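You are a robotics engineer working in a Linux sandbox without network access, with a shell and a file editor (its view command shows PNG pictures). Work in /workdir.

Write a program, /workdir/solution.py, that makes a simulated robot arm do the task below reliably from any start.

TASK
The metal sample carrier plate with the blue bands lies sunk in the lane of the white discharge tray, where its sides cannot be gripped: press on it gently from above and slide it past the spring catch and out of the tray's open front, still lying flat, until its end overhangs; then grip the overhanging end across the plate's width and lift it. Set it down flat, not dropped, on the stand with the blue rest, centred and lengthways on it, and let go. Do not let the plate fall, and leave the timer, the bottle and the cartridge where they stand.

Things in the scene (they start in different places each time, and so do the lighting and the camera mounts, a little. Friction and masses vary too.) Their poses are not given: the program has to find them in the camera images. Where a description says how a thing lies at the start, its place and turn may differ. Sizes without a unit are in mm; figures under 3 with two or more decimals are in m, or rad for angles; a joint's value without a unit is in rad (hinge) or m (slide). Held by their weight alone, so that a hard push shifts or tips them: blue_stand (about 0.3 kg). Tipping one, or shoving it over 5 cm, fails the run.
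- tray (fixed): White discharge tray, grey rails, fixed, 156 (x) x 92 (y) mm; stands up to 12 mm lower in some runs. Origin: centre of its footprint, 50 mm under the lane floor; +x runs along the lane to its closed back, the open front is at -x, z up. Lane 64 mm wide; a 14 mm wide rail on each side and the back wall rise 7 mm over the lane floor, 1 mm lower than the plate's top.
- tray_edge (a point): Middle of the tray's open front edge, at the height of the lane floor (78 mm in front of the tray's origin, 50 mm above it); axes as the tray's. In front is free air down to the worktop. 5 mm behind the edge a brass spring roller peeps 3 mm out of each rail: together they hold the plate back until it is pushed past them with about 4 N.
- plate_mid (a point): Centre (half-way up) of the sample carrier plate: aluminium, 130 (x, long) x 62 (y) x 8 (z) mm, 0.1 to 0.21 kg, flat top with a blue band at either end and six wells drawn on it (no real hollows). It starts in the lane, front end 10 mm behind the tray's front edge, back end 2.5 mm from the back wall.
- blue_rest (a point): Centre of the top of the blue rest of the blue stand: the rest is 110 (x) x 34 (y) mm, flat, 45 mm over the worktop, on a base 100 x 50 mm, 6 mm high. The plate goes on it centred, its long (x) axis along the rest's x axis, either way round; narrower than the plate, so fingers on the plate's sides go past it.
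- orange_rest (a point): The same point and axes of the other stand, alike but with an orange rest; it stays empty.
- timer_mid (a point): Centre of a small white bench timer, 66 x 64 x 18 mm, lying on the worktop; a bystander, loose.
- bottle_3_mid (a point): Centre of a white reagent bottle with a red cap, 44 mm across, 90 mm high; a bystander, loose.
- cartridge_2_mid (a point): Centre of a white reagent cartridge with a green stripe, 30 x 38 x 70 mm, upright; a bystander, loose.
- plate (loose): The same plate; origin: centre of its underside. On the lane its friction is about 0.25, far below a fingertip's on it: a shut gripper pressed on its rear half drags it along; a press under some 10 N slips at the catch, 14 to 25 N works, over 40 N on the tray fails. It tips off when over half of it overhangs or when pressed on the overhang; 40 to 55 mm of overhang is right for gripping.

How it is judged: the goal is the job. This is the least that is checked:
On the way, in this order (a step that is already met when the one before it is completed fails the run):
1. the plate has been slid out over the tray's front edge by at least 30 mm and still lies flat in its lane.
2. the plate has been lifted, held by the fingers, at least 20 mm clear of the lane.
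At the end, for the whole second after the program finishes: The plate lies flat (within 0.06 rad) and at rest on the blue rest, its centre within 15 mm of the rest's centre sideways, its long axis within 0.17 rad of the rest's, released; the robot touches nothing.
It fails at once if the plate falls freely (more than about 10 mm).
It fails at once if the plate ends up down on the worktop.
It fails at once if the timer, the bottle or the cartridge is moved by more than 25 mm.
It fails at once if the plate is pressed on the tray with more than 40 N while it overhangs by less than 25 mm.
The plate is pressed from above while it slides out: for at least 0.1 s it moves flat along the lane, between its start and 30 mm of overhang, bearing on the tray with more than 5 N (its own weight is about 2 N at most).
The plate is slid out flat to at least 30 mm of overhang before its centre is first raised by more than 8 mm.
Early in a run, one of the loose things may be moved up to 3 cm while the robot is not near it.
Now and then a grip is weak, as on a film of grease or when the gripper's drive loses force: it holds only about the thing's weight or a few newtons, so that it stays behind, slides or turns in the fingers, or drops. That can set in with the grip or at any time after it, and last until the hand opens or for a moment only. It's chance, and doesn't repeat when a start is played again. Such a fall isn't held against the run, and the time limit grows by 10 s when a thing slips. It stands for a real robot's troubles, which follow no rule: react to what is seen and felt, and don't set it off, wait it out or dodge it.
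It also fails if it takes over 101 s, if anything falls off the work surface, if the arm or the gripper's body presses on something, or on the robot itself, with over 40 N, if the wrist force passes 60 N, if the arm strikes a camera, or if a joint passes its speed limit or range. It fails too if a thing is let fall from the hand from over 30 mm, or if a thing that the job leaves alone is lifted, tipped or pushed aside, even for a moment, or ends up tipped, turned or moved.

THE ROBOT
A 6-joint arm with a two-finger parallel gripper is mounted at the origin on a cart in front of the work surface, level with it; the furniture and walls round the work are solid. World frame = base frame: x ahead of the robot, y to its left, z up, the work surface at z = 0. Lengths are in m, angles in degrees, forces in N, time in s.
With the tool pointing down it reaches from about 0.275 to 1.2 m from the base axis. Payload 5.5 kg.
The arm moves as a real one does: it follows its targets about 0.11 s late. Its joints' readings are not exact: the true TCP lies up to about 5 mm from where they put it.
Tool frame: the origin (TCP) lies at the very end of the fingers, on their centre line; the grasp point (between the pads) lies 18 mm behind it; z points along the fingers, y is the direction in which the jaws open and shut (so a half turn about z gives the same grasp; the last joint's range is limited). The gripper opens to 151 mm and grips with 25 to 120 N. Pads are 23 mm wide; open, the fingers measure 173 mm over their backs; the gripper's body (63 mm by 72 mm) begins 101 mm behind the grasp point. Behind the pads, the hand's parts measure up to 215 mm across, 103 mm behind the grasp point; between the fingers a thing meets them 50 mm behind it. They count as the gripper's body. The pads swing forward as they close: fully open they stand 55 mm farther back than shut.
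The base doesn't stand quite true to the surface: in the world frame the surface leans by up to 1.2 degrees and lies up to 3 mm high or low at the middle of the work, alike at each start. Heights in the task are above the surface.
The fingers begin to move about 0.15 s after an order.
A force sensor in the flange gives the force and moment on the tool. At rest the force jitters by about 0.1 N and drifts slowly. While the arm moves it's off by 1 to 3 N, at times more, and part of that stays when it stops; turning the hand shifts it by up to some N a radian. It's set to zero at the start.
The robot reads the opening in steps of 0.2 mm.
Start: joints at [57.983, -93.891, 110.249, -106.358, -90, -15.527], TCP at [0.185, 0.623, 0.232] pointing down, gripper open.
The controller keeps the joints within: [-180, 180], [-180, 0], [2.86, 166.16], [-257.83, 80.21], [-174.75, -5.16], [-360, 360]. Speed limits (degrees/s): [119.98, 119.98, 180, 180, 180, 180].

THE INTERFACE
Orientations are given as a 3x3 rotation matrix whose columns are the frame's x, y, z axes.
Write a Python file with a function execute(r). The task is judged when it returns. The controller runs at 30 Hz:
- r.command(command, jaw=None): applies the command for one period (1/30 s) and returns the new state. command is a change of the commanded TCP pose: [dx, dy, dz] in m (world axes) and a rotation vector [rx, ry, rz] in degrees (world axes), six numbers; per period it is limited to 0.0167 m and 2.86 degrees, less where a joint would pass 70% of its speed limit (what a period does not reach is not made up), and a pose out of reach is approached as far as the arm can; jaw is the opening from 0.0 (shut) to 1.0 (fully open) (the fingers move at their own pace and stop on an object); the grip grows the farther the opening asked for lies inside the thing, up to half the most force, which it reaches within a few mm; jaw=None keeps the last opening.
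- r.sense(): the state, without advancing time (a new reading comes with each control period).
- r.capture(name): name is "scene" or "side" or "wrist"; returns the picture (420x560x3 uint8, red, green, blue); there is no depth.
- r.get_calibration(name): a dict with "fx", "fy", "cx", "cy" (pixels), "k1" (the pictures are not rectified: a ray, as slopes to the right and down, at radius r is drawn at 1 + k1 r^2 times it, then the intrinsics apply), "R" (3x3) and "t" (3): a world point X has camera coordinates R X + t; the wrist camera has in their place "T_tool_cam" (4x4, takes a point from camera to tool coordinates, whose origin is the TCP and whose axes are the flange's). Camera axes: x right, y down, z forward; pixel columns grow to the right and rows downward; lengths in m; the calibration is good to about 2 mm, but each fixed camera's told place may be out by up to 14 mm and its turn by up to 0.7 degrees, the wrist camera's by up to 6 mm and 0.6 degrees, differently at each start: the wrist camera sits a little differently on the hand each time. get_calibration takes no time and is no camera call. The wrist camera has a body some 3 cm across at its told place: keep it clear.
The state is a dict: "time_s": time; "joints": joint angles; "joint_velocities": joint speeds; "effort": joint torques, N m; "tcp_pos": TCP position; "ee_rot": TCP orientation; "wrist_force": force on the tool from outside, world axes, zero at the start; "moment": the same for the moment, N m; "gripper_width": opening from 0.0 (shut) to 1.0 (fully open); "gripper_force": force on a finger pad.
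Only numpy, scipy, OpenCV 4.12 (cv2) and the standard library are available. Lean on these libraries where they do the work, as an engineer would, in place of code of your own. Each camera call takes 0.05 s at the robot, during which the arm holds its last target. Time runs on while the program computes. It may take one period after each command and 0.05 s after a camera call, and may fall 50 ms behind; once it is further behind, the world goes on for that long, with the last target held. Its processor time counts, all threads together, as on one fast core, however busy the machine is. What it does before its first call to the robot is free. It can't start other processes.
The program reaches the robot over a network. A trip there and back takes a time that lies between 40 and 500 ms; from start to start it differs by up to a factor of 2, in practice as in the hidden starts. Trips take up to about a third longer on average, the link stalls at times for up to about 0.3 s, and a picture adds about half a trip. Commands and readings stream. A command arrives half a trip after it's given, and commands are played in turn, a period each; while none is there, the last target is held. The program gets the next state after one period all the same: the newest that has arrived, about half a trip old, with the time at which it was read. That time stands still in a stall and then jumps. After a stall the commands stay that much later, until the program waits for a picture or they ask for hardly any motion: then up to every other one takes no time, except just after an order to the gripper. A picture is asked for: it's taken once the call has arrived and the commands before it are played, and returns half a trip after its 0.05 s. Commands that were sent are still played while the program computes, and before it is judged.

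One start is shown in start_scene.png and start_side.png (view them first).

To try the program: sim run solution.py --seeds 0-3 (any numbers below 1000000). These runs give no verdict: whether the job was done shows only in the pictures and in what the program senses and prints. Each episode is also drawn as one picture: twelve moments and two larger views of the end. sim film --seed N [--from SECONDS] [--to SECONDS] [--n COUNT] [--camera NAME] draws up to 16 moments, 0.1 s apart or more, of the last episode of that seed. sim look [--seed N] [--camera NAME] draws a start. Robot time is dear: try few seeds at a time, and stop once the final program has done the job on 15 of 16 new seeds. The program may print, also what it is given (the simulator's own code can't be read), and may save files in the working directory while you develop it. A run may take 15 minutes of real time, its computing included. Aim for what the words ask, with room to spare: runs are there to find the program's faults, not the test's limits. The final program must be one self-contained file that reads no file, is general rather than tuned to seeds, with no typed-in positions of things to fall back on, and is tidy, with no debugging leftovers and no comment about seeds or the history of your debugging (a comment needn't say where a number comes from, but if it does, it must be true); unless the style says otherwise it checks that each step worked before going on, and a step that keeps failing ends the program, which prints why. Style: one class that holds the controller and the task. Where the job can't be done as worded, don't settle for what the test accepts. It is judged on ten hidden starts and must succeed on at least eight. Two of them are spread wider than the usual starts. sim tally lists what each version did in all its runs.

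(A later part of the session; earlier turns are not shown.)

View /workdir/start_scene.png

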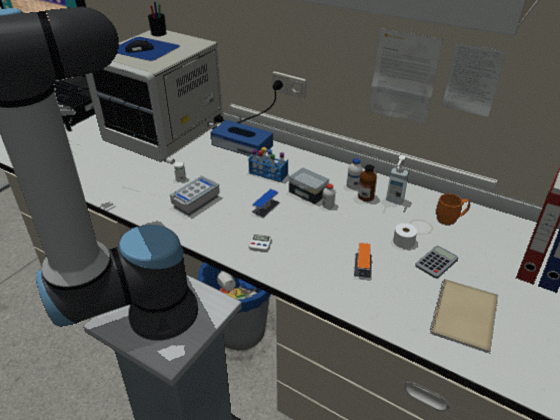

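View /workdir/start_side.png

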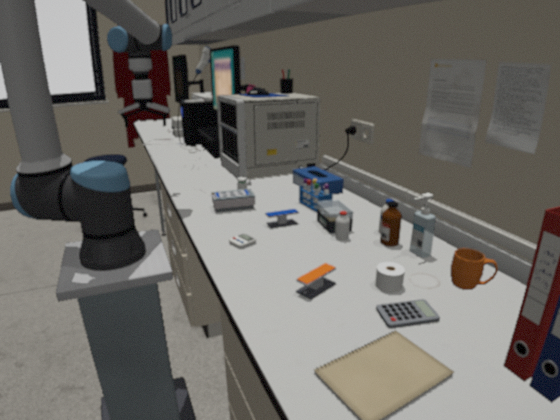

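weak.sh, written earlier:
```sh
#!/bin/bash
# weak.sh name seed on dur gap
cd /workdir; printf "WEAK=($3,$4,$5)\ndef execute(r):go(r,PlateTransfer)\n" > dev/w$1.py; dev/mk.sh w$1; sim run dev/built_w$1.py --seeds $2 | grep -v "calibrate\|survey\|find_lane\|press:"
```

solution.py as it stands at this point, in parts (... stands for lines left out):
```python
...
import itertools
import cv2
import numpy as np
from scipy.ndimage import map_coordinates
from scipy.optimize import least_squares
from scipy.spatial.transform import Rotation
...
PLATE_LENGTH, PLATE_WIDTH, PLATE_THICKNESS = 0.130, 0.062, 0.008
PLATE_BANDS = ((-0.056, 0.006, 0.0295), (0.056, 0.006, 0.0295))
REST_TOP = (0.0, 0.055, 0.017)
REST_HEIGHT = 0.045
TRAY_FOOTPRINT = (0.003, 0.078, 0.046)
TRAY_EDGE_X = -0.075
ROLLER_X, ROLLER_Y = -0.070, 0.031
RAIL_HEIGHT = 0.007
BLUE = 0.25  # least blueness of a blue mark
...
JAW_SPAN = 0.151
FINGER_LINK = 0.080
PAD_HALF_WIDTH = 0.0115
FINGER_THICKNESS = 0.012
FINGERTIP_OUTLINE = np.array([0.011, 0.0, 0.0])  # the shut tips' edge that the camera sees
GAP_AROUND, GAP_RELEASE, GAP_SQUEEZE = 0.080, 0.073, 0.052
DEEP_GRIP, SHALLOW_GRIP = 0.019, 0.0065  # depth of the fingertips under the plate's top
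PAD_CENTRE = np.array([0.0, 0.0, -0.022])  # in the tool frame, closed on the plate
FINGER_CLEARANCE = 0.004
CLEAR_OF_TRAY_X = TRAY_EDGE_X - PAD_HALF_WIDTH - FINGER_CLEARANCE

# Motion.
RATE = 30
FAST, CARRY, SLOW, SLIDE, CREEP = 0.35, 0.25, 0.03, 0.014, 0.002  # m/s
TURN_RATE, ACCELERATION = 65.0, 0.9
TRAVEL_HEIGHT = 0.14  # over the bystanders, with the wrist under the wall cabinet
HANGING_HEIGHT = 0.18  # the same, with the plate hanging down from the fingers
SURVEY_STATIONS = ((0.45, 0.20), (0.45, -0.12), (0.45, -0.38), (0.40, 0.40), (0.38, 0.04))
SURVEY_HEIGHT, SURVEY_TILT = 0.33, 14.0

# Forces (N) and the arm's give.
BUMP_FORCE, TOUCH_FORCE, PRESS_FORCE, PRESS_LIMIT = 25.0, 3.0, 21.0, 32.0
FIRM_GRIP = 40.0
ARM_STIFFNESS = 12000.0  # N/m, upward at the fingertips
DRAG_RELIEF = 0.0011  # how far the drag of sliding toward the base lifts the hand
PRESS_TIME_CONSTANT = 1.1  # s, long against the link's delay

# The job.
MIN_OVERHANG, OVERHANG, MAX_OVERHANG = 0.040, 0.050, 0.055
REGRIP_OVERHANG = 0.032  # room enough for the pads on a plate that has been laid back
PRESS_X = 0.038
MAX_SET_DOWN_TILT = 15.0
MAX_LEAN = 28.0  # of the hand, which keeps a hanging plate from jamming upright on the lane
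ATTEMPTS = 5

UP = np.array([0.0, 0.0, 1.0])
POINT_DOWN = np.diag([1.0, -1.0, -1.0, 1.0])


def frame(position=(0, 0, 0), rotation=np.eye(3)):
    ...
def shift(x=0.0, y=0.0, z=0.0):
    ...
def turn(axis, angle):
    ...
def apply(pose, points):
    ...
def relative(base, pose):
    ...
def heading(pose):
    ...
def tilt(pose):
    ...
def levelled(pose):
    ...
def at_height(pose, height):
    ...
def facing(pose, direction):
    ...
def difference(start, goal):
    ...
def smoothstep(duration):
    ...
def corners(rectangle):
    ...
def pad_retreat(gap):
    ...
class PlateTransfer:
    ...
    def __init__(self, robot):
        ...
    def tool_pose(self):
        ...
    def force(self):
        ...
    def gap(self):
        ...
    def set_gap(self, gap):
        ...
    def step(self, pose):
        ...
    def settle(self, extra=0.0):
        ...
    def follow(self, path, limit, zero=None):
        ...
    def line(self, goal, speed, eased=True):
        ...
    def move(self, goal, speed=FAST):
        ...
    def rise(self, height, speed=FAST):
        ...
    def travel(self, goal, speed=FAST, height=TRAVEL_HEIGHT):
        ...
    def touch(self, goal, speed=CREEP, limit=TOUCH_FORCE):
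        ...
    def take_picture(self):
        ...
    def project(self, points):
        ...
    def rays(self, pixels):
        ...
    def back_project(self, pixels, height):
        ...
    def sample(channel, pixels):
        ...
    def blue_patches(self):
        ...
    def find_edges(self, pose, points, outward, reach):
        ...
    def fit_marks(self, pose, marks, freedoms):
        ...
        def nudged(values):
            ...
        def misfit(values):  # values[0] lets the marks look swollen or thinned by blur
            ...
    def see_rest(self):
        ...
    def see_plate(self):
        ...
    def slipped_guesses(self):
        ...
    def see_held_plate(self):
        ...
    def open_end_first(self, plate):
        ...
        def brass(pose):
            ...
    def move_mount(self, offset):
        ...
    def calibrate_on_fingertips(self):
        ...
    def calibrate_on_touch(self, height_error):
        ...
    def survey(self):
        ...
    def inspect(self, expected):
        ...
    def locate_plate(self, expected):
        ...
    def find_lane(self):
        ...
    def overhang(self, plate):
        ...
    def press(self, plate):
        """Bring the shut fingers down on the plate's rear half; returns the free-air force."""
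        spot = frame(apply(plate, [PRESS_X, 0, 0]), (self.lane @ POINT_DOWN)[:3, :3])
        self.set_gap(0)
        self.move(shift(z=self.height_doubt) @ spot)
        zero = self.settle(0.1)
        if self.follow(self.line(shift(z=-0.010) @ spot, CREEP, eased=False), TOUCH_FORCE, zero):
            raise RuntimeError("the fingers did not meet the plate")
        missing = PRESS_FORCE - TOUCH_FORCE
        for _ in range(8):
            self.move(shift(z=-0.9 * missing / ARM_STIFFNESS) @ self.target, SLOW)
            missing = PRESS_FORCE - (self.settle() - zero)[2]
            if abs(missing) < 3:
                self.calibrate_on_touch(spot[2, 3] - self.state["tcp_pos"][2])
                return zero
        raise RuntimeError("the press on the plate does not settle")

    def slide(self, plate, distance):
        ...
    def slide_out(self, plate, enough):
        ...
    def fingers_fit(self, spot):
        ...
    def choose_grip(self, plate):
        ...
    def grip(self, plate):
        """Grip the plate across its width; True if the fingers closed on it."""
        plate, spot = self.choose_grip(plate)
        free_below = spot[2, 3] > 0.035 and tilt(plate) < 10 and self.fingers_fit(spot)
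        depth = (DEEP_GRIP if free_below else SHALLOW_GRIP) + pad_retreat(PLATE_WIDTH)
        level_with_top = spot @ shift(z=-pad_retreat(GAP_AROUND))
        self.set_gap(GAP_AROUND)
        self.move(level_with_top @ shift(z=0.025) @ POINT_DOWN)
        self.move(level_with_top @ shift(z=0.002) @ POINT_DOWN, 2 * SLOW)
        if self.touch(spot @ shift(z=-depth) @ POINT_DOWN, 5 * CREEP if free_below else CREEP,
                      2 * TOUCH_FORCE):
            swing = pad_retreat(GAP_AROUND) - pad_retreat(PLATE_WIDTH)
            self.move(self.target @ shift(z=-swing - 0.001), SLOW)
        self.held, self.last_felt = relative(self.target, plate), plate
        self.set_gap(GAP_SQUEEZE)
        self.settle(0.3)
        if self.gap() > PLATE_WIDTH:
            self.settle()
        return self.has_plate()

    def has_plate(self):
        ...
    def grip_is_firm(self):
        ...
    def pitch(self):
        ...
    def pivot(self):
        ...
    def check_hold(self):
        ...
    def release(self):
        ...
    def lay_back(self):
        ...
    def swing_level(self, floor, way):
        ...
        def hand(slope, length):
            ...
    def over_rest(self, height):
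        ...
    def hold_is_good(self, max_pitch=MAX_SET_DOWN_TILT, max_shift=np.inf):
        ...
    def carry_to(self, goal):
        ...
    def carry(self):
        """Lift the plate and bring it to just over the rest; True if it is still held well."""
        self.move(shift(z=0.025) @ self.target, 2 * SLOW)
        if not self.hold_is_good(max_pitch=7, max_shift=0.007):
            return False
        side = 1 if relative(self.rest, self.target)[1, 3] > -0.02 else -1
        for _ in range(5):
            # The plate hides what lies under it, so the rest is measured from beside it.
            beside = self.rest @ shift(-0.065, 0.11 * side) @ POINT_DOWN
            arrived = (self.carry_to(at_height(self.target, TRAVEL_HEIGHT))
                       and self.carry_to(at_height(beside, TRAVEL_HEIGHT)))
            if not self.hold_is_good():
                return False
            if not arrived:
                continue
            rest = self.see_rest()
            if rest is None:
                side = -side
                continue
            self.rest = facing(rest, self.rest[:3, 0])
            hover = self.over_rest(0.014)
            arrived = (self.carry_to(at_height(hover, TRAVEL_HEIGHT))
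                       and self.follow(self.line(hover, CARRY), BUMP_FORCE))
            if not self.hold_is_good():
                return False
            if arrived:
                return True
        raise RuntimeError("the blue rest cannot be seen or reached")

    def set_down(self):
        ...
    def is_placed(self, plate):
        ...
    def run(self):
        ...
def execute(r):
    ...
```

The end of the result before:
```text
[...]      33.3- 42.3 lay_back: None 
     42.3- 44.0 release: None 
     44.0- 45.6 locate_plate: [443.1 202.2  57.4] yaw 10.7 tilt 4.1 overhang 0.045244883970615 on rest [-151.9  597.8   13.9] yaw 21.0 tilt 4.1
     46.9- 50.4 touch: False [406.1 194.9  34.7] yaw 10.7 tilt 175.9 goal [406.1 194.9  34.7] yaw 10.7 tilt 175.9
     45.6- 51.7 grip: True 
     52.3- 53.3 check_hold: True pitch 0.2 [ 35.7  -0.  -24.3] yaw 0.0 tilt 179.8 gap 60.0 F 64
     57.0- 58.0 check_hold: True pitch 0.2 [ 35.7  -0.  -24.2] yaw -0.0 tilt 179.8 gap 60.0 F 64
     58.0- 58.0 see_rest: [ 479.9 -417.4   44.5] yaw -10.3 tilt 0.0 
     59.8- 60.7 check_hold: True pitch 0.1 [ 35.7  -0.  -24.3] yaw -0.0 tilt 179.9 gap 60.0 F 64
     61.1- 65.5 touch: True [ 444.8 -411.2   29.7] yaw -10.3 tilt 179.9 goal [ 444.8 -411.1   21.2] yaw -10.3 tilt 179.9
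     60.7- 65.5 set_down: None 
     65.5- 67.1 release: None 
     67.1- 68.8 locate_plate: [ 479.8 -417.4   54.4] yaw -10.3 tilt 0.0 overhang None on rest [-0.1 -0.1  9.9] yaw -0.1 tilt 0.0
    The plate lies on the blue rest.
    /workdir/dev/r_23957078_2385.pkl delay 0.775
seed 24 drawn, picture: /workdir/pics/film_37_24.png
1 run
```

```bash
cd /workdir; dev/weak.sh K 20 2 0.1 0.3 0.06198; dev/weak.sh D 25 1 1.15 0.3 0.064; dev/weak.sh D 26 2 0.55 0.3 0.064
```

```text
seed 20: ran (90.83 s, 0.3 s of it while the program computed)
  peaks (forces smoothed over 0.04 s; joint_speed as a share of its limit): {'wrist_N': 22.27, 'joint_speed': 0.46}
  printed:
      5.7-  5.7 see_rest: [ 440.4 -347.8   42.6] yaw -16.4 tilt 0.0 
      8.5- 25.0 slide: None 
     25.0- 27.2 locate_plate: [506.1 198.5  46.7] yaw 10.8 tilt 0.0 overhang 0.049362052527889555 on rest [-91.6 542.5   4.1] yaw 27.3 tilt 0.0
     28.6- 32.4 touch: False [474.6 192.5  21.5] yaw 10.8 tilt 180.0 goal [474.6 192.5  21.5] yaw 10.8 tilt 180.0
     27.2- 33.8 grip: True 
     34.3- 35.4 check_hold: True pitch -0.4 [ 32.7  -0.5 -25. ] yaw 0.2 tilt 179.6 gap 60.0 F 64
     38.8- 39.9 check_hold: True pitch -0.3 [ 32.7  -0.5 -25. ] yaw 0.2 tilt 179.7 gap 60.0 F 64
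     39.9- 39.9 see_rest: [ 444.  -345.2   43.4] yaw -16.5 tilt 0.0 
       << weaken at 40.0583
     40.8- 41.9 check_hold: True pitch 100.7 [-10.6  -1.2  26. ] yaw -175.6 tilt 79.3 gap 60.4 F 64
    The plate has slipped in the fingers; laying it back to grip it again.
     46.0- 47.0 check_hold: True pitch 100.8 [-10.6  -0.6  25.6] yaw -179.4 tilt 79.2 gap 60.4 F 65
     47.5- 56.0 touch: True [574.8 211.4 134.2] yaw 11.0 tilt 152.0 goal [574.7 211.4 114. ] yaw 11.0 tilt 152.0
     60.2- 61.2 check_hold: True pitch 14.9 [ 49.4  -0.8 -15. ] yaw -0.2 tilt 165.1 gap 60.2 F 63
     41.9- 61.2 swing_level: True 
     41.9- 62.7 lay_back: None 
     62.7- 64.4 release: None 
     64.4- 66.2 locate_plate: [522.8 201.9  52. ] yaw 11.3 tilt 3.6 overhang 0.03227741513090112 on rest [-79.9 547.    8.6] yaw 27.8 tilt 3.6
     67.5- 71.2 touch: False [473.3 192.   30. ] yaw 11.3 tilt 176.4 goal [473.3 192.   30. ] yaw 11.3 tilt 176.4
     66.2- 72.5 grip: True 
     73.0- 74.1 check_hold: True pitch 0.6 [ 50.   -0.4 -24.3] yaw 0.4 tilt 179.4 gap 60.0 F 64
     77.5- 78.6 check_hold: True pitch 0.5 [ 49.9  -0.3 -24.3] yaw 0.3 tilt 179.5 gap 60.0 F 64
     78.6- 78.6 see_rest: [ 443.9 -345.5   42.7] yaw -16.5 tilt 0.0 
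     80.4- 81.5 check_hold: True pitch 0.6 [ 49.9  -0.3 -24.3] yaw 0.3 tilt 179.4 gap 60.0 F 64
     82.0- 85.6 touch: True [ 396.1 -332.    28.8] yaw -16.2 tilt 179.4 goal [ 396.1 -332.    18.9] yaw -16.2 tilt 179.4
     81.5- 85.6 set_down: None 
     85.6- 87.2 release: None 
     87.2- 89.1 locate_plate: [ 443.  -345.3   53.6] yaw -16.5 tilt 0.0 overhang None on rest [-0.9 -0.1 11. ] yaw 0.0 tilt 0.0
    The plate lies on the blue rest.
    /workdir/dev/r_24055760_2422.pkl delay 0.9249999999999915
seed 20 drawn, picture: /workdir/pics/film_38_20.png
1 run
seed 25: ran (55.49 s, 0.12 s of it while the program computed)
  peaks (forces smoothed over 0.04 s; joint_speed as a share of its limit): {'wrist_N': 22.0, 'joint_speed': 0.46}
  printed:
      5.0-  5.0 see_rest: [ 459.8 -368.2   39.1] yaw 12.9 tilt 0.0 
      7.2- 20.9 slide: None 
     20.9- 22.4 locate_plate: [479.5  11.4  47. ] yaw 3.3 tilt 0.0 overhang 0.04930428264011476 on rest [104.2 365.6   7.9] yaw -9.6 tilt 0.0
     23.7- 26.7 touch: False [447.6   9.6  21.7] yaw 3.3 tilt 180.0 goal [447.6   9.6  21.7] yaw 3.3 tilt 180.0
     22.4- 27.6 grip: True 
     28.2- 29.0 check_hold: True pitch -0.6 [ 31.6  -0.1 -26. ] yaw 0.1 tilt 179.4 gap 60.0 F 64
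       << weaken at 30.1
     30.6- 31.4 check_hold: False pitch -0.6 [ 31.6  -0.1 -26. ] yaw 0.1 tilt 179.4 gap 52.0 F 0
    The plate has slipped out of the fingers.
     31.4- 32.3 release: None 
     32.3- 33.9 locate_plate: [464.4 -80.    7.7] yaw 8.7 tilt 0.0 overhang None on rest [ 69.  279.9 -31.4] yaw -4.3 tilt 0.0
     35.5- 38.9 touch: False [457.5 -81.1  -5. ] yaw 8.7 tilt 180.0 goal [457.5 -81.1  -5. ] yaw 8.7 tilt 180.0
     33.9- 39.8 grip: True 
     40.4- 41.2 check_hold: True pitch -0.7 [  5.9  -0.3 -12.3] yaw -0.1 tilt 179.3 gap 59.1 F 64
     43.4- 44.1 check_hold: True pitch -0.7 [  5.9  -0.3 -12.2] yaw -0.1 tilt 179.3 gap 59.1 F 64
     44.1- 44.1 see_rest: [ 477.4 -382.8   43.1] yaw 13.1 tilt 0.0 
     45.9- 46.7 check_hold: True pitch -0.7 [  5.9  -0.3 -12.2] yaw -0.1 tilt 179.3 gap 59.1 F 64
     47.1- 50.3 touch: True [ 471.6 -384.6   42. ] yaw 13.0 tilt 179.3 goal [ 471.6 -384.5   32. ] yaw 13.0 tilt 179.3
     46.7- 50.3 set_down: None 
     50.3- 51.7 release: None 
     51.7- 54.0 locate_plate: [ 477.2 -382.6   54.2] yaw 13.1 tilt 0.0 overhang None on rest [-0.1  0.3 11.1] yaw 0.0 tilt 0.0
    The plate lies on the blue rest.
    /workdir/dev/r_24113891_2445.pkl delay 0.8084000000000003
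seed 25 drawn, picture: /workdir/pics/film_39_25.png
1 run
seed 26: stopped at 39.09 s: the force at the wrist passed 60 N (39.09 s, 0.23 s of it while the program computed)
  peaks (forces smoothed over 0.04 s; joint_speed as a share of its limit): {'wrist_N': 65.04, 'joint_speed': 0.38}
  printed:
      3.0-  3.0 see_rest: [ 592.  -168.9   45.8] yaw -14.1 tilt 0.0 
      5.2- 19.6 slide: None 
     19.6- 21.2 locate_plate: [419.1 148.   44.8] yaw 19.6 tilt 0.0 overhang 0.049074379771288465 on rest [-245.   265.2   -1. ] yaw 33.7 tilt 0.0
     22.6- 25.6 touch: False [388.9 137.3  19.5] yaw 19.6 tilt 180.0 goal [388.9 137.3  19.5] yaw 19.6 tilt 180.0
     21.2- 26.6 grip: True 
     27.2- 28.1 check_hold: True pitch 0.3 [ 32.4  -0.  -24.7] yaw 0.3 tilt 179.7 gap 60.0 F 64
     30.4- 31.3 check_hold: True pitch -0.1 [ 32.4  -0.1 -25.1] yaw 0.3 tilt 179.9 gap 60.0 F 64
     31.3- 31.3 see_rest: [ 619.1 -160.1   46.6] yaw -13.8 tilt 0.0 
       << weaken at 31.8
     33.0- 33.9 check_hold: False pitch -0.1 [ 32.4  -0.1 -25.1] yaw 0.3 tilt 179.9 gap 52.0 F 1
    The plate has slipped out of the fingers.
     33.9- 35.4 release: None 
     35.4- 36.9 locate_plate: [ 614.8 -125.3   41.3] yaw -27.2 tilt 44.4 overhang None on rest [-12.6  32.8  -5.4] yaw -13.4 tilt 44.4
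    /workdir/dev/r_24162124_2468.pkl delay 0.6916999999999988
seed 26 drawn, picture: /workdir/pics/film_40_26.png
1 run
```

```bash
cd /workdir; python3 - <<'E'
s=open('solution.py').read()
def rep(a,b):
    global s
    assert s.count(a)==1,a
    s=s.replace(a,b)
rep("""        plate, spot = self.choose_grip(plate)
""","""        if abs(plate[2, 1]) > np.sin(np.radians(MAX_ROLL)):
            raise RuntimeError("the plate leans on a long side, leaving no room for a finger")
        plate, spot = self.choose_grip(plate)
""")
rep("MAX_SET_DOWN_TILT = 15.0\n","MAX_SET_DOWN_TILT = 15.0\nMAX_ROLL = 15.0\n")
rep("SURVEY_STATIONS = ((0.45, 0.20), (0.45, -0.12), (0.45, -0.38), (0.40, 0.40), (0.38, 0.04))",
"SURVEY_STATIONS = ((0.45, 0.20), (0.45, -0.12), (0.43, -0.40), (0.53, -0.20),\n                   (0.53, 0.20), (0.38, 0.38), (0.36, 0.02))")
rep("0.11 * side","0.12 * side")
rep("""                return zero
        raise""","""                return zero
            missing = min(missing, 8.0)
        raise""")
open('solution.py','w').write(s)
E
cat solution.py; awk 'length>100' solution.py; python3 -m pyflakes solution.py
```

```text
"""Slide the sample carrier plate out of its tray and set it on the blue stand.

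Everything is located with the wrist camera.  Poses are 4x4 matrices, lengths are in m and
angles in degrees.  The plate's and the rest's frames lie at the centre of their top faces,
x lengthways and z up; the lane's frame is the plate's as it lies at the start, x pointing
to the tray's closed back.
"""
import itertools

import cv2
import numpy as np
from scipy.ndimage import map_coordinates
from scipy.optimize import least_squares
from scipy.spatial.transform import Rotation

# The things.  Blue marks and footprints are rectangles: (centre x, half length, half width).
PLATE_LENGTH, PLATE_WIDTH, PLATE_THICKNESS = 0.130, 0.062, 0.008
PLATE_BANDS = ((-0.056, 0.006, 0.0295), (0.056, 0.006, 0.0295))
REST_TOP = (0.0, 0.055, 0.017)
REST_HEIGHT = 0.045
TRAY_FOOTPRINT = (0.003, 0.078, 0.046)
TRAY_EDGE_X = -0.075
ROLLER_X, ROLLER_Y = -0.070, 0.031
RAIL_HEIGHT = 0.007
BLUE = 0.25  # least blueness of a blue mark

# The hand.
JAW_SPAN = 0.151
FINGER_LINK = 0.080
PAD_HALF_WIDTH = 0.0115
FINGER_THICKNESS = 0.012
FINGERTIP_OUTLINE = np.array([0.011, 0.0, 0.0])  # the shut tips' edge that the camera sees
GAP_AROUND, GAP_RELEASE, GAP_SQUEEZE = 0.080, 0.073, 0.052
DEEP_GRIP, SHALLOW_GRIP = 0.019, 0.0065  # depth of the fingertips under the plate's top
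PAD_CENTRE = np.array([0.0, 0.0, -0.022])  # in the tool frame, closed on the plate
FINGER_CLEARANCE = 0.004
CLEAR_OF_TRAY_X = TRAY_EDGE_X - PAD_HALF_WIDTH - FINGER_CLEARANCE

# Motion.
RATE = 30
FAST, CARRY, SLOW, SLIDE, CREEP = 0.35, 0.25, 0.03, 0.014, 0.002  # m/s
TURN_RATE, ACCELERATION = 65.0, 0.9
TRAVEL_HEIGHT = 0.14  # over the bystanders, with the wrist under the wall cabinet
HANGING_HEIGHT = 0.18  # the same, with the plate hanging down from the fingers
SURVEY_STATIONS = ((0.45, 0.20), (0.45, -0.12), (0.43, -0.40), (0.53, -0.20),
                   (0.53, 0.20), (0.38, 0.38), (0.36, 0.02))
SURVEY_HEIGHT, SURVEY_TILT = 0.33, 14.0

# Forces (N) and the arm's give.
BUMP_FORCE, TOUCH_FORCE, PRESS_FORCE, PRESS_LIMIT = 25.0, 3.0, 21.0, 32.0
FIRM_GRIP = 40.0
ARM_STIFFNESS = 12000.0  # N/m, upward at the fingertips
DRAG_RELIEF = 0.0011  # how far the drag of sliding toward the base lifts the hand
PRESS_TIME_CONSTANT = 1.1  # s, long against the link's delay

# The job.
MIN_OVERHANG, OVERHANG, MAX_OVERHANG = 0.040, 0.050, 0.055
REGRIP_OVERHANG = 0.032  # room enough for the pads on a plate that has been laid back
PRESS_X = 0.038
MAX_SET_DOWN_TILT = 15.0
MAX_ROLL = 15.0
MAX_LEAN = 28.0  # of the hand, which keeps a hanging plate from jamming upright on the lane
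ATTEMPTS = 5

UP = np.array([0.0, 0.0, 1.0])
POINT_DOWN = np.diag([1.0, -1.0, -1.0, 1.0])


def frame(position=(0, 0, 0), rotation=np.eye(3)):
    pose = np.eye(4)
    pose[:3, :3], pose[:3, 3] = rotation, position
    return pose


def shift(x=0.0, y=0.0, z=0.0):
    return frame((x, y, z))


def turn(axis, angle):
    return frame(rotation=Rotation.from_euler(axis, angle, degrees=True).as_matrix())


def apply(pose, points):
    return np.asarray(points) @ pose[:3, :3].T + pose[:3, 3]


def relative(base, pose):
    return np.linalg.solve(base, pose)


def heading(pose):
    return np.degrees(np.arctan2(pose[1, 0], pose[0, 0]))


def tilt(pose):
    return np.degrees(np.arccos(np.clip(pose[2, 2], -1, 1)))


def levelled(pose):
    return frame(pose[:3, 3]) @ turn("z", heading(pose))


def at_height(pose, height):
    return shift(z=height - pose[2, 3]) @ pose


def facing(pose, direction):
    """The pose, or its half turn about z, whichever has its x axis along the direction."""
    return pose if pose[:2, 0] @ direction[:2] >= 0 else pose @ turn("z", 180)


def difference(start, goal):
    """Translation and rotation vector from start to goal, in world axes."""
    spin = Rotation.from_matrix(goal[:3, :3] @ start[:3, :3].T).as_rotvec(degrees=True)
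    return goal[:3, 3] - start[:3, 3], spin


def smoothstep(duration):
    u = np.linspace(0, 1, int(np.ceil(duration * RATE)) + 1)[1:]
    return u * u * (3 - 2 * u)


def corners(rectangle):
    x, a, b = rectangle
    return np.array([[x - a, -b, 0], [x + a, -b, 0], [x + a, b, 0], [x - a, b, 0]])


def pad_retreat(gap):
    """How far the fingertips stand behind the TCP at this opening."""
    return FINGER_LINK - np.sqrt(FINGER_LINK ** 2 - (gap / 2) ** 2)


class PlateTransfer:
    """The arm's controller, its vision and the task."""

    def __init__(self, robot):
        self.robot = robot
        self.state = robot.sense()
        self.target = self.tool_pose()
        self.jaw = None
        self.delay = 0.8  # s from giving a command to seeing its effect

        camera = robot.get_calibration("wrist")
        self.intrinsics = np.array([[camera["fx"], 0, camera["cx"]],
                                    [0, camera["fy"], camera["cy"]], [0, 0, 1]])
        self.distortion = np.array([camera["k1"], 0, 0, 0])
        self.mount = np.array(camera["T_tool_cam"], float)
        self.height_doubt = 0.0095  # how far out a height seen by the camera may be
        self.camera = self.image = self.brightness = self.blueness = None
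        self.brightest = 0.0  # per pixel, over all pictures: only the hand stays dark

        self.lane = self.rest = None
        self.held = None  # the plate's pose in the tool frame
        self.last_felt = None  # where the plate was when the fingers last felt it

    # ------------------------------------------------------------------ motion

    def tool_pose(self):
        return frame(self.state["tcp_pos"], self.state["ee_rot"])

    def force(self):
        return np.array(self.state["wrist_force"])

    def gap(self):
        return self.state["gripper_width"] * JAW_SPAN

    def set_gap(self, gap):
        """Order an opening; it goes out with the next command."""
        self.jaw = gap / JAW_SPAN

    def step(self, pose):
        self.state = self.robot.command(np.concatenate(difference(self.target, pose)), self.jaw)
        self.target, self.jaw = pose, None
        if self.held is not None and self.has_plate():
            self.last_felt = self.tool_pose() @ self.held

    def settle(self, extra=0.0):
        """Hold still until the readings have caught up; returns the resting force."""
        end = self.state["time_s"] + self.delay + extra
        forces = []
        while self.state["time_s"] < end:
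            self.step(self.target)
            forces.append(self.force())
        return np.mean(forces[-4:], axis=0)

    def follow(self, path, limit, zero=None):
        """Stream poses.  If the force changes by more than the limit, go back to where
        that was felt and return False."""
        zero = self.force() if zero is None else zero
        for pose in path:
            self.step(pose)
            if np.linalg.norm(self.force() - zero) > limit:
                for back in self.line(self.tool_pose(), FAST):
                    self.step(back)
                return False
        return True

    def line(self, goal, speed, eased=True):
        """The poses of a straight move from the present target, one a period."""
        start = self.target
        move, spin = difference(start, goal)
        length = np.linalg.norm(move)
        if eased:
            shares = smoothstep(max(1.5 * length / speed, np.sqrt(6 * length / ACCELERATION),
                                    1.5 * np.linalg.norm(spin) / TURN_RATE, 0.1))
        else:
            shares = np.linspace(0, 1, int(length / speed * RATE) + 2)[1:]
        turns = Rotation.from_rotvec(np.outer(shares, spin), degrees=True).as_matrix()
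        return [frame(start[:3, 3] + u * move, r @ start[:3, :3]) for u, r in zip(shares, turns)]

    def move(self, goal, speed=FAST):
        if not self.follow(self.line(goal, speed), BUMP_FORCE):
            raise RuntimeError(f"the hand met something at {self.state['tcp_pos'].round(3)}")

    def rise(self, height, speed=FAST):
        if self.target[2, 3] < height:
            self.move(at_height(self.target, height), speed)

    def travel(self, goal, speed=FAST, height=TRAVEL_HEIGHT):
        """Move to the goal, clear of what stands on the bench."""
        if np.linalg.norm(goal[:2, 3] - self.target[:2, 3]) > 0.05:
            self.rise(height, speed)
            self.move(at_height(goal, max(height, goal[2, 3])), speed)
        self.move(goal, speed)

    def touch(self, goal, speed=CREEP, limit=TOUCH_FORCE):
        """Creep toward the goal; True if something was touched on the way."""
        zero = self.settle()
        path = self.line(goal, speed, eased=False) + [goal] * int(self.delay * RATE)
        return not self.follow(path, limit, zero)

    # ------------------------------------------------------------------ vision

    def take_picture(self):
        for _ in range(3):
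            for _ in range(8):
                self.step(self.target)
            asked = self.state["time_s"]
            image = self.robot.capture("wrist").astype(np.float32)
            self.state = self.robot.sense()
            self.delay = float(np.clip(self.state["time_s"] - asked + 0.15, 0.5, 1.0))
            if np.abs(self.state["joint_velocities"]).max() < 1.0:
                break
        if np.linalg.norm(self.state["tcp_pos"] - self.target[:3, 3]) > 0.008:
            self.target = self.tool_pose()  # the arm could not follow, and will not make it up
        self.camera = self.tool_pose() @ self.mount
        sample = image[::6, ::6].reshape(-1, 3)
        white = np.median(sample[sample[:, 1] >= np.median(sample[:, 1])], axis=0)
        self.image = image / white
        red, green, blue = np.moveaxis(self.image, 2, 0)
        self.brightness = self.image.max(axis=2)
        self.blueness = np.minimum(blue - red, 3 * (blue - green)) / (blue + red + 0.06)
        self.brightest = np.maximum(self.brightest, self.brightness)

    def project(self, points):
        local = apply(np.linalg.inv(self.camera), points).reshape(-1, 3)
        slopes = local[:, :2] / local[:, 2:]
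        slopes *= 1 + self.distortion[0] * (slopes ** 2).sum(axis=1, keepdims=True)
        return slopes @ self.intrinsics[:2, :2] + self.intrinsics[:2, 2]

    def rays(self, pixels):
        """Camera-frame rays of unit depth."""
        pixels = np.asarray(pixels, float).reshape(-1, 1, 2)
        slopes = cv2.undistortPoints(pixels, self.intrinsics, self.distortion)[:, 0]
        return np.column_stack([slopes, np.ones(len(slopes))])

    def back_project(self, pixels, height):
        rays, origin = self.rays(pixels) @ self.camera[:3, :3].T, self.camera[:3, 3]
        return origin + rays * (height - origin[2]) / rays[:, 2:]

    @staticmethod
    def sample(channel, pixels):
        return map_coordinates(channel, [pixels[..., 1], pixels[..., 0]], order=1, mode="nearest")

    def blue_patches(self):
        """Outlines of the solid, roughly rectangular blue patches in the picture."""
        outlines, _ = cv2.findContours((self.blueness > BLUE).astype(np.uint8),
                                       cv2.RETR_EXTERNAL, cv2.CHAIN_APPROX_SIMPLE)
        return [outline for outline in outlines if cv2.contourArea(outline)
                > max(40, 0.6 * np.prod(cv2.minAreaRect(outline)[1]))]

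    def find_edges(self, pose, points, outward, reach):
        """For points on a mark's border, the nearest edge of blue along the image normal."""
        pixels = self.project(apply(pose, points))
        along = self.project(apply(pose, points + 1e-4 * np.cross(UP, outward))) - pixels
        normals = along[:, ::-1] * [-1, 1] / np.linalg.norm(along, axis=1, keepdims=True)
        offsets = np.arange(-reach, reach + 0.1, 0.5)
        level = self.sample(self.blueness,
                            pixels[:, None] + offsets[:, None] * normals[:, None]) - BLUE
        crossing = (level[:, :-1] > 0) & (level[:, 1:] <= 0)
        index = np.where(crossing, np.abs(offsets[:-1]), np.inf).argmin(axis=1)
        rows = np.arange(len(points))
        inner, outer = level[rows, index], level[rows, index + 1]
        distance = offsets[index] + 0.5 * inner / np.maximum(inner - outer, 1e-6)
        edges = pixels + distance[:, None] * normals
        behind_finger = self.sample(self.brightness, edges + 2 * normals) < 0.11
        return edges, normals, crossing.any(axis=1) & ~behind_finger

    def fit_marks(self, pose, marks, freedoms):
        """Refine a pose so that its blue marks match the picture's edges.

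        freedoms indexes (x, y, z, roll, pitch, yaw) in the pose's own frame.  Returns the
        pose and the share of the marks' border that was found where it should be.
        """
        points, outward = [], []
        for mark in marks:
            for a, b in zip(corners(mark), np.roll(corners(mark), -1, axis=0)):
                length = np.linalg.norm(b - a)
                shares = np.linspace(0.002, length - 0.002, int(length / 0.003) + 2) / length
                points += [a + u * (b - a) for u in shares]
                outward += [np.cross(b - a, UP) / length] * len(shares)
        points, outward = np.array(points), np.array(outward)

        def nudged(values):
            twist = np.zeros(6)
            twist[list(freedoms)] = values[1:]
            spin = Rotation.from_rotvec(twist[3:], degrees=True).as_matrix()
            return pose @ frame(twist[:3] / 1000, spin)

        def misfit(values):  # values[0] lets the marks look swollen or thinned by blur
            pixels = self.project(apply(nudged(values), points[seen]))
            return ((edges[seen] - pixels) * normals[seen]).sum(axis=1) - values[0]

        for reach in (6, 3, 2):
            edges, normals, seen = self.find_edges(pose, points, outward, reach)
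            if seen.mean() < 0.25:
                return pose, 0.0
            fit = least_squares(misfit, np.zeros(len(freedoms) + 1), loss="soft_l1",
                                f_scale=0.3, max_nfev=12, ftol=1e-3)
            pose = nudged(fit.x)
        return pose, np.sum(np.abs(fit.fun) < 0.8) / len(points)

    def see_rest(self):
        """The blue rest's pose in the last picture, or None."""
        for outline in self.blue_patches():
            top = self.back_project(outline, REST_HEIGHT)[:, :2]
            centre, (length, width), angle = cv2.minAreaRect(top.astype(np.float32))
            if length < width:
                length, width, angle = width, length, angle + 90
            if abs(length - 2 * REST_TOP[1]) < 0.012 and abs(width - 2 * REST_TOP[2]) < 0.008:
                guess = shift(*centre, REST_HEIGHT) @ turn("z", angle)
                pose, match = self.fit_marks(guess, [REST_TOP], (0, 1, 2, 5))
                if match > 0.6:
                    return facing(pose, pose[:3, 3])
        return None

    def see_plate(self):
        """The pose of the plate, lying face up anywhere in the last picture, or None."""
        boxes = [cv2.minAreaRect(outline) for outline in self.blue_patches()]
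        strips = [cv2.boxPoints(box) for box in boxes if max(box[1]) > 2.2 * min(box[1])]
< truncated lines 351-484 >
...   def find_lane(self):
        """Fix the lane's frame from the plate lying in it, and calibrate the camera."""
        plate = self.inspect(self.survey())
        if plate is not None:
            turned = self.open_end_first(plate)
            if turned is not plate:
                plate = self.inspect(turned)
        if plate is None:
            raise RuntimeError("the plate cannot be seen from close by")
        self.lane = levelled(plate)
        self.calibrate_on_fingertips()

    def overhang(self, plate):
        """How far the plate sticks out of the tray, or None if it is not in the lane."""
        local = relative(self.lane, facing(plate, self.lane[:3, 0]))
        x, y, z = local[:3, 3]
        if abs(y) < 0.004 and abs(z) < 0.010 and abs(heading(local)) < 4 and x < 0.006:
            return TRAY_EDGE_X - x + PLATE_LENGTH / 2
        return None

    # ------------------------------------------------------------------ sliding

    def press(self, plate):
        """Bring the shut fingers down on the plate's rear half; returns the free-air force."""
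        spot = frame(apply(plate, [PRESS_X, 0, 0]), (self.lane @ POINT_DOWN)[:3, :3])
        self.set_gap(0)
        self.move(shift(z=self.height_doubt) @ spot)
        zero = self.settle(0.1)
        if self.follow(self.line(shift(z=-0.010) @ spot, CREEP, eased=False), TOUCH_FORCE, zero):
            raise RuntimeError("the fingers did not meet the plate")
        missing = PRESS_FORCE - TOUCH_FORCE
        for _ in range(8):
            self.move(shift(z=-0.9 * missing / ARM_STIFFNESS) @ self.target, SLOW)
            missing = PRESS_FORCE - (self.settle() - zero)[2]
            if abs(missing) < 3:
                self.calibrate_on_touch(spot[2, 3] - self.state["tcp_pos"][2])
                return zero
            missing = min(missing, 8.0)
        raise RuntimeError("the press on the plate does not settle")

    def slide(self, plate, distance):
        """Drag the plate toward the tray's front, keeping the press steady."""
        zero = self.press(plate)
        start, forward = self.target, -self.lane[:3, 0]
        relief = DRAG_RELIEF * -forward[:2] @ start[:2, 3] / np.linalg.norm(start[:2, 3])
        done = height = speed = 0.0
        while done < distance:
            speed = min(speed + SLIDE / RATE, SLIDE)
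            done += speed / RATE
            pressure = (self.force() - zero)[2]
            if pressure > PRESS_LIMIT:
                break
            height += (pressure - PRESS_FORCE) / (ARM_STIFFNESS * PRESS_TIME_CONSTANT * RATE)
            sink = relief * min(done / 0.004, 1)
            self.step(frame(forward * done + UP * (height - sink)) @ start)
        for pose in self.line(shift(z=0.008) @ self.target, SLOW):
            self.step(pose)
        self.settle()

    def slide_out(self, plate, enough):
        """If the plate lies in the lane, slide it until it overhangs enough; returns its pose."""
        for _ in range(4):
            overhang = self.overhang(plate)
            if overhang is None or overhang >= enough:
                return plate
            self.slide(facing(plate, self.lane[:3, 0]), OVERHANG - overhang)
            plate = self.locate_plate(self.lane)
        raise RuntimeError("the plate does not slide out of the tray")

    # ------------------------------------------------------------------ gripping

    def fingers_fit(self, spot):
        """Whether fingers on either side of this spot on the plate miss the tray and rest."""
        x = np.linspace(-1, 1, 5) * (PAD_HALF_WIDTH + FINGER_CLEARANCE)
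        y = np.linspace(PLATE_WIDTH / 2, GAP_AROUND / 2 + FINGER_THICKNESS, 4)
        points = apply(spot, list(itertools.product(x, np.r_[y, -y], [0])))
        for pose, (centre, length, width) in ((self.lane, TRAY_FOOTPRINT), (self.rest, REST_TOP)):
            local = apply(np.linalg.inv(pose), points)
            if np.any((np.abs(local[:, 0] - centre) < length) & (np.abs(local[:, 1]) < width)):
                return False
        return True

    def choose_grip(self, plate):
        """The place nearest the plate's middle that has room for the fingers.

        Returns the plate's frame, turned so that the place lies toward -x, and the place.
        """
        for x in np.arange(0, 0.051, 0.001):
            for way in (plate, plate @ turn("z", 180)):
                if self.fingers_fit(way @ shift(x=-x)):
                    return way, way @ shift(x=-x)
        return plate, plate

    def grip(self, plate):
        """Grip the plate across its width; True if the fingers closed on it."""
        if abs(plate[2, 1]) > np.sin(np.radians(MAX_ROLL)):
            raise RuntimeError("the plate leans on a long side, leaving no room for a finger")
        plate, spot = self.choose_grip(plate)
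        free_below = spot[2, 3] > 0.035 and tilt(plate) < 10 and self.fingers_fit(spot)
        depth = (DEEP_GRIP if free_below else SHALLOW_GRIP) + pad_retreat(PLATE_WIDTH)
        level_with_top = spot @ shift(z=-pad_retreat(GAP_AROUND))
        self.set_gap(GAP_AROUND)
        self.move(level_with_top @ shift(z=0.025) @ POINT_DOWN)
        self.move(level_with_top @ shift(z=0.002) @ POINT_DOWN, 2 * SLOW)
        if self.touch(spot @ shift(z=-depth) @ POINT_DOWN, 5 * CREEP if free_below else CREEP,
                      2 * TOUCH_FORCE):
            swing = pad_retreat(GAP_AROUND) - pad_retreat(PLATE_WIDTH)
            self.move(self.target @ shift(z=-swing - 0.001), SLOW)
        self.held, self.last_felt = relative(self.target, plate), plate
        self.set_gap(GAP_SQUEEZE)
        self.settle(0.3)
        if self.gap() > PLATE_WIDTH:
            self.settle()
        return self.has_plate()

    def has_plate(self):
        return (GAP_SQUEEZE + 0.003 < self.gap() < PLATE_WIDTH + 0.004
                and self.state["gripper_force"] > 0.1)

    def grip_is_firm(self):
        return self.state["gripper_force"] > FIRM_GRIP

    def pitch(self):
        """How far the plate's outer end has turned down in the fingers."""
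        return np.degrees(np.arctan2(self.held[2, 0], self.held[0, 0]))

    def pivot(self):
        """The point, in the tool frame, about which the plate turns between the pads."""
        x = apply(np.linalg.inv(self.held), PAD_CENTRE)[0]
        return apply(self.held, [x, 0, -PLATE_THICKNESS / 2])

    def check_hold(self):
        """Measure the plate's pose in the hand; False if it is no longer there.  A plate that
        is felt but not seen is taken to hang straight down, edge-on to the camera."""
        self.take_picture()
        if not self.has_plate():
            return False
        held = self.see_held_plate()
        edge_on = frame(PAD_CENTRE) @ POINT_DOWN @ turn("y", 100) @ shift(x=0.045)
        self.held = edge_on if held is None else held
        return True

    def release(self):
        self.set_gap(GAP_RELEASE)
        self.held = None
        self.settle(0.2)
        if self.gap() < GAP_RELEASE - 0.002:
            self.settle()
        if self.target[2, 3] < TRAVEL_HEIGHT - 0.035:
            self.move(self.target @ shift(z=-0.035), CARRY)

    def lay_back(self):
        """Lay a plate that has shifted in the fingers back in the lane, to grip it afresh."""
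        way = turn("z", 0 if self.pitch() > -MAX_SET_DOWN_TILT else 180)
        floor = self.lane @ shift(z=-PLATE_THICKNESS)
        x, y, z = relative(floor, self.target)[:3, 3]
        just_lifted = abs(x - CLEAR_OF_TRAY_X) < 0.006 and abs(y) < 0.003 and z < 0.03
        if not just_lifted and not self.swing_level(floor, way):
            return
        # The rollers have sprung back under the plate: lower it to just above them.
        plate = relative(floor, self.target @ self.held @ shift(z=-PLATE_THICKNESS))
        lowest = plate[2, 3] + (ROLLER_X - plate[0, 3]) * plate[2, 0] / plate[0, 0]
        tips = relative(floor, self.target @ shift(z=-pad_retreat(PLATE_WIDTH)))[:3, 3]
        if tips[0] > CLEAR_OF_TRAY_X + 0.002:
            lowest = min(lowest, tips[2])
        descent = lowest - RAIL_HEIGHT - 0.002
        if descent > 0:
            self.follow(self.line(shift(z=-descent) @ self.target, SLOW / 2), BUMP_FORCE)
        self.last_felt = self.target @ self.held

    def swing_level(self, floor, way):
        """Set the plate's low end on the lane floor and swing the hand back and down about it,
        until the plate is nearly level.  False if it falls out."""
        lean = np.clip(abs(self.pitch()) - 45, 0, MAX_LEAN)
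        last = 14.0

        def hand(slope, length):
            """The tool pose for a plate reaching this far from the pivot, at this slope."""
            cos, sin = np.cos(np.radians(slope)), np.sin(np.radians(slope))
            final_x = max(CLEAR_OF_TRAY_X - 0.001 + pivot[0] + length * np.cos(np.radians(last)),
                          TRAY_EDGE_X - MAX_OVERHANG + PLATE_LENGTH)
            # While the plate is steep its end trails, so that friction helps to turn it.
            end_x = np.interp(slope, (last, 45, 90), (final_x, -0.025, -0.005))
            place = shift(x=end_x - length * cos, z=length * sin + PLATE_THICKNESS / 2 * cos)
            leaning = turn("y", -np.interp(slope, (last, 45), (0, lean)))
            return floor @ place @ leaning @ way @ POINT_DOWN @ frame(-pivot)

        pivot = self.pivot()
        self.travel(at_height(hand(90, 0), HANGING_HEIGHT), CARRY, HANGING_HEIGHT)
        if not self.check_hold():
            return False
        pivot = self.pivot()
        if abs(self.pitch()) > 85:  # too steep to see how far down it reaches: feel for it
            self.move(hand(90, 0.133), CARRY)
            self.touch(hand(90, 0.092), 1.6 * CREEP)
            first, length = 90.0, relative(floor, self.target @ frame(pivot))[2, 3]
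        else:
            low_end = apply(self.held @ way, [PLATE_LENGTH / 2, 0, -PLATE_THICKNESS / 2])
            reach = relative(floor, self.target)[:3, :3] @ (low_end - pivot)
            first = np.clip(np.degrees(np.arctan2(-reach[2], reach[0])), last, 90)
            length = np.linalg.norm(reach)
            self.move(at_height(hand(first, length), HANGING_HEIGHT), CARRY)
            self.move(shift(z=0.010) @ hand(first, length), CARRY)
        self.move(shift(z=0.001) @ hand(first, length), SLOW)
        slopes = first + (last - first) * smoothstep(0.6 + (first - last) / 22)
        self.follow((shift(z=0.001) @ hand(slope, length) for slope in slopes), BUMP_FORCE)
        if not self.check_hold():
            return False
        if abs(self.pitch()) > 2 * last:
            raise RuntimeError("the plate does not turn level in the lane")
        return True

    # ------------------------------------------------------------------ carrying

    def over_rest(self, height):
        """The tool pose that holds the plate level and centred, this high over the rest."""
        return self.rest @ shift(z=PLATE_THICKNESS + height) @ np.linalg.inv(self.held)

    def hold_is_good(self, max_pitch=MAX_SET_DOWN_TILT, max_shift=np.inf):
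        """Check the plate in the hand, and lay it back if it has slipped too far."""
        before = self.held[:3, 3]
        if not self.check_hold():
            print("The plate has slipped out of the fingers.")
            return False
        if abs(self.pitch()) < max_pitch and np.linalg.norm(self.held[:3, 3] - before) < max_shift:
            return True
        print("The plate has slipped in the fingers; laying it back to grip it again.")
        self.lay_back()
        return False

    def carry_to(self, goal):
        """Move with the plate; stop short, and return False, if the grip falters."""
        was_firm = self.grip_is_firm()
        path = itertools.takewhile(lambda _: self.grip_is_firm() or not was_firm,
                                   self.line(goal, CARRY))
        return self.follow(path, BUMP_FORCE) and np.allclose(self.target, goal)

    def carry(self):
        """Lift the plate and bring it to just over the rest; True if it is still held well."""
        self.move(shift(z=0.025) @ self.target, 2 * SLOW)
        if not self.hold_is_good(max_pitch=7, max_shift=0.007):
            return False
        side = 1 if relative(self.rest, self.target)[1, 3] > -0.02 else -1
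        for _ in range(5):
            # The plate hides what lies under it, so the rest is measured from beside it.
            beside = self.rest @ shift(-0.065, 0.12 * side) @ POINT_DOWN
            arrived = (self.carry_to(at_height(self.target, TRAVEL_HEIGHT))
                       and self.carry_to(at_height(beside, TRAVEL_HEIGHT)))
            if not self.hold_is_good():
                return False
            if not arrived:
                continue
            rest = self.see_rest()
            if rest is None:
                side = -side
                continue
            self.rest = facing(rest, self.rest[:3, 0])
            hover = self.over_rest(0.014)
            arrived = (self.carry_to(at_height(hover, TRAVEL_HEIGHT))
                       and self.follow(self.line(hover, CARRY), BUMP_FORCE))
            if not self.hold_is_good():
                return False
            if arrived:
                return True
        raise RuntimeError("the blue rest cannot be seen or reached")

    def set_down(self):
        """Lower the plate until it bears on the rest."""
        self.move(self.over_rest(0.006), SLOW)
        if not self.touch(self.over_rest(-0.007), 0.8 * CREEP) and self.check_hold():
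            # Nothing felt: the plate must have come to lie on the rest and slid in the fingers.
            plate = relative(self.rest, self.tool_pose() @ self.held)
            if abs(plate[2, 3] - PLATE_THICKNESS) > 0.005:
                raise RuntimeError("the plate does not meet the rest")

    def is_placed(self, plate):
        local = relative(self.rest, facing(plate, self.rest[:3, 0]))
        return (np.hypot(*local[:2, 3]) < 0.006 and abs(local[2, 3] - PLATE_THICKNESS) < 0.008
                and abs(heading(local)) < 4 and tilt(plate) < 5)

    # ------------------------------------------------------------------ the task

    def run(self):
        self.find_lane()
        plate = self.lane
        for attempt in range(ATTEMPTS):
            plate = self.slide_out(plate, REGRIP_OVERHANG if attempt else MIN_OVERHANG)
            if self.grip(plate) and self.carry():
                self.set_down()
            self.release()
            expected = facing(levelled(self.last_felt), self.target[:3, 0])
            plate = self.locate_plate(at_height(expected, min(expected[2, 3], self.lane[2, 3])))
            if self.is_placed(plate):
                print("The plate lies on the blue rest.")
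                return
        raise RuntimeError(f"the plate is not on the rest after {ATTEMPTS} tries")


def execute(r):
    try:
        PlateTransfer(r).run()
    except RuntimeError as problem:
        print(f"Stopped: {problem}.")
```

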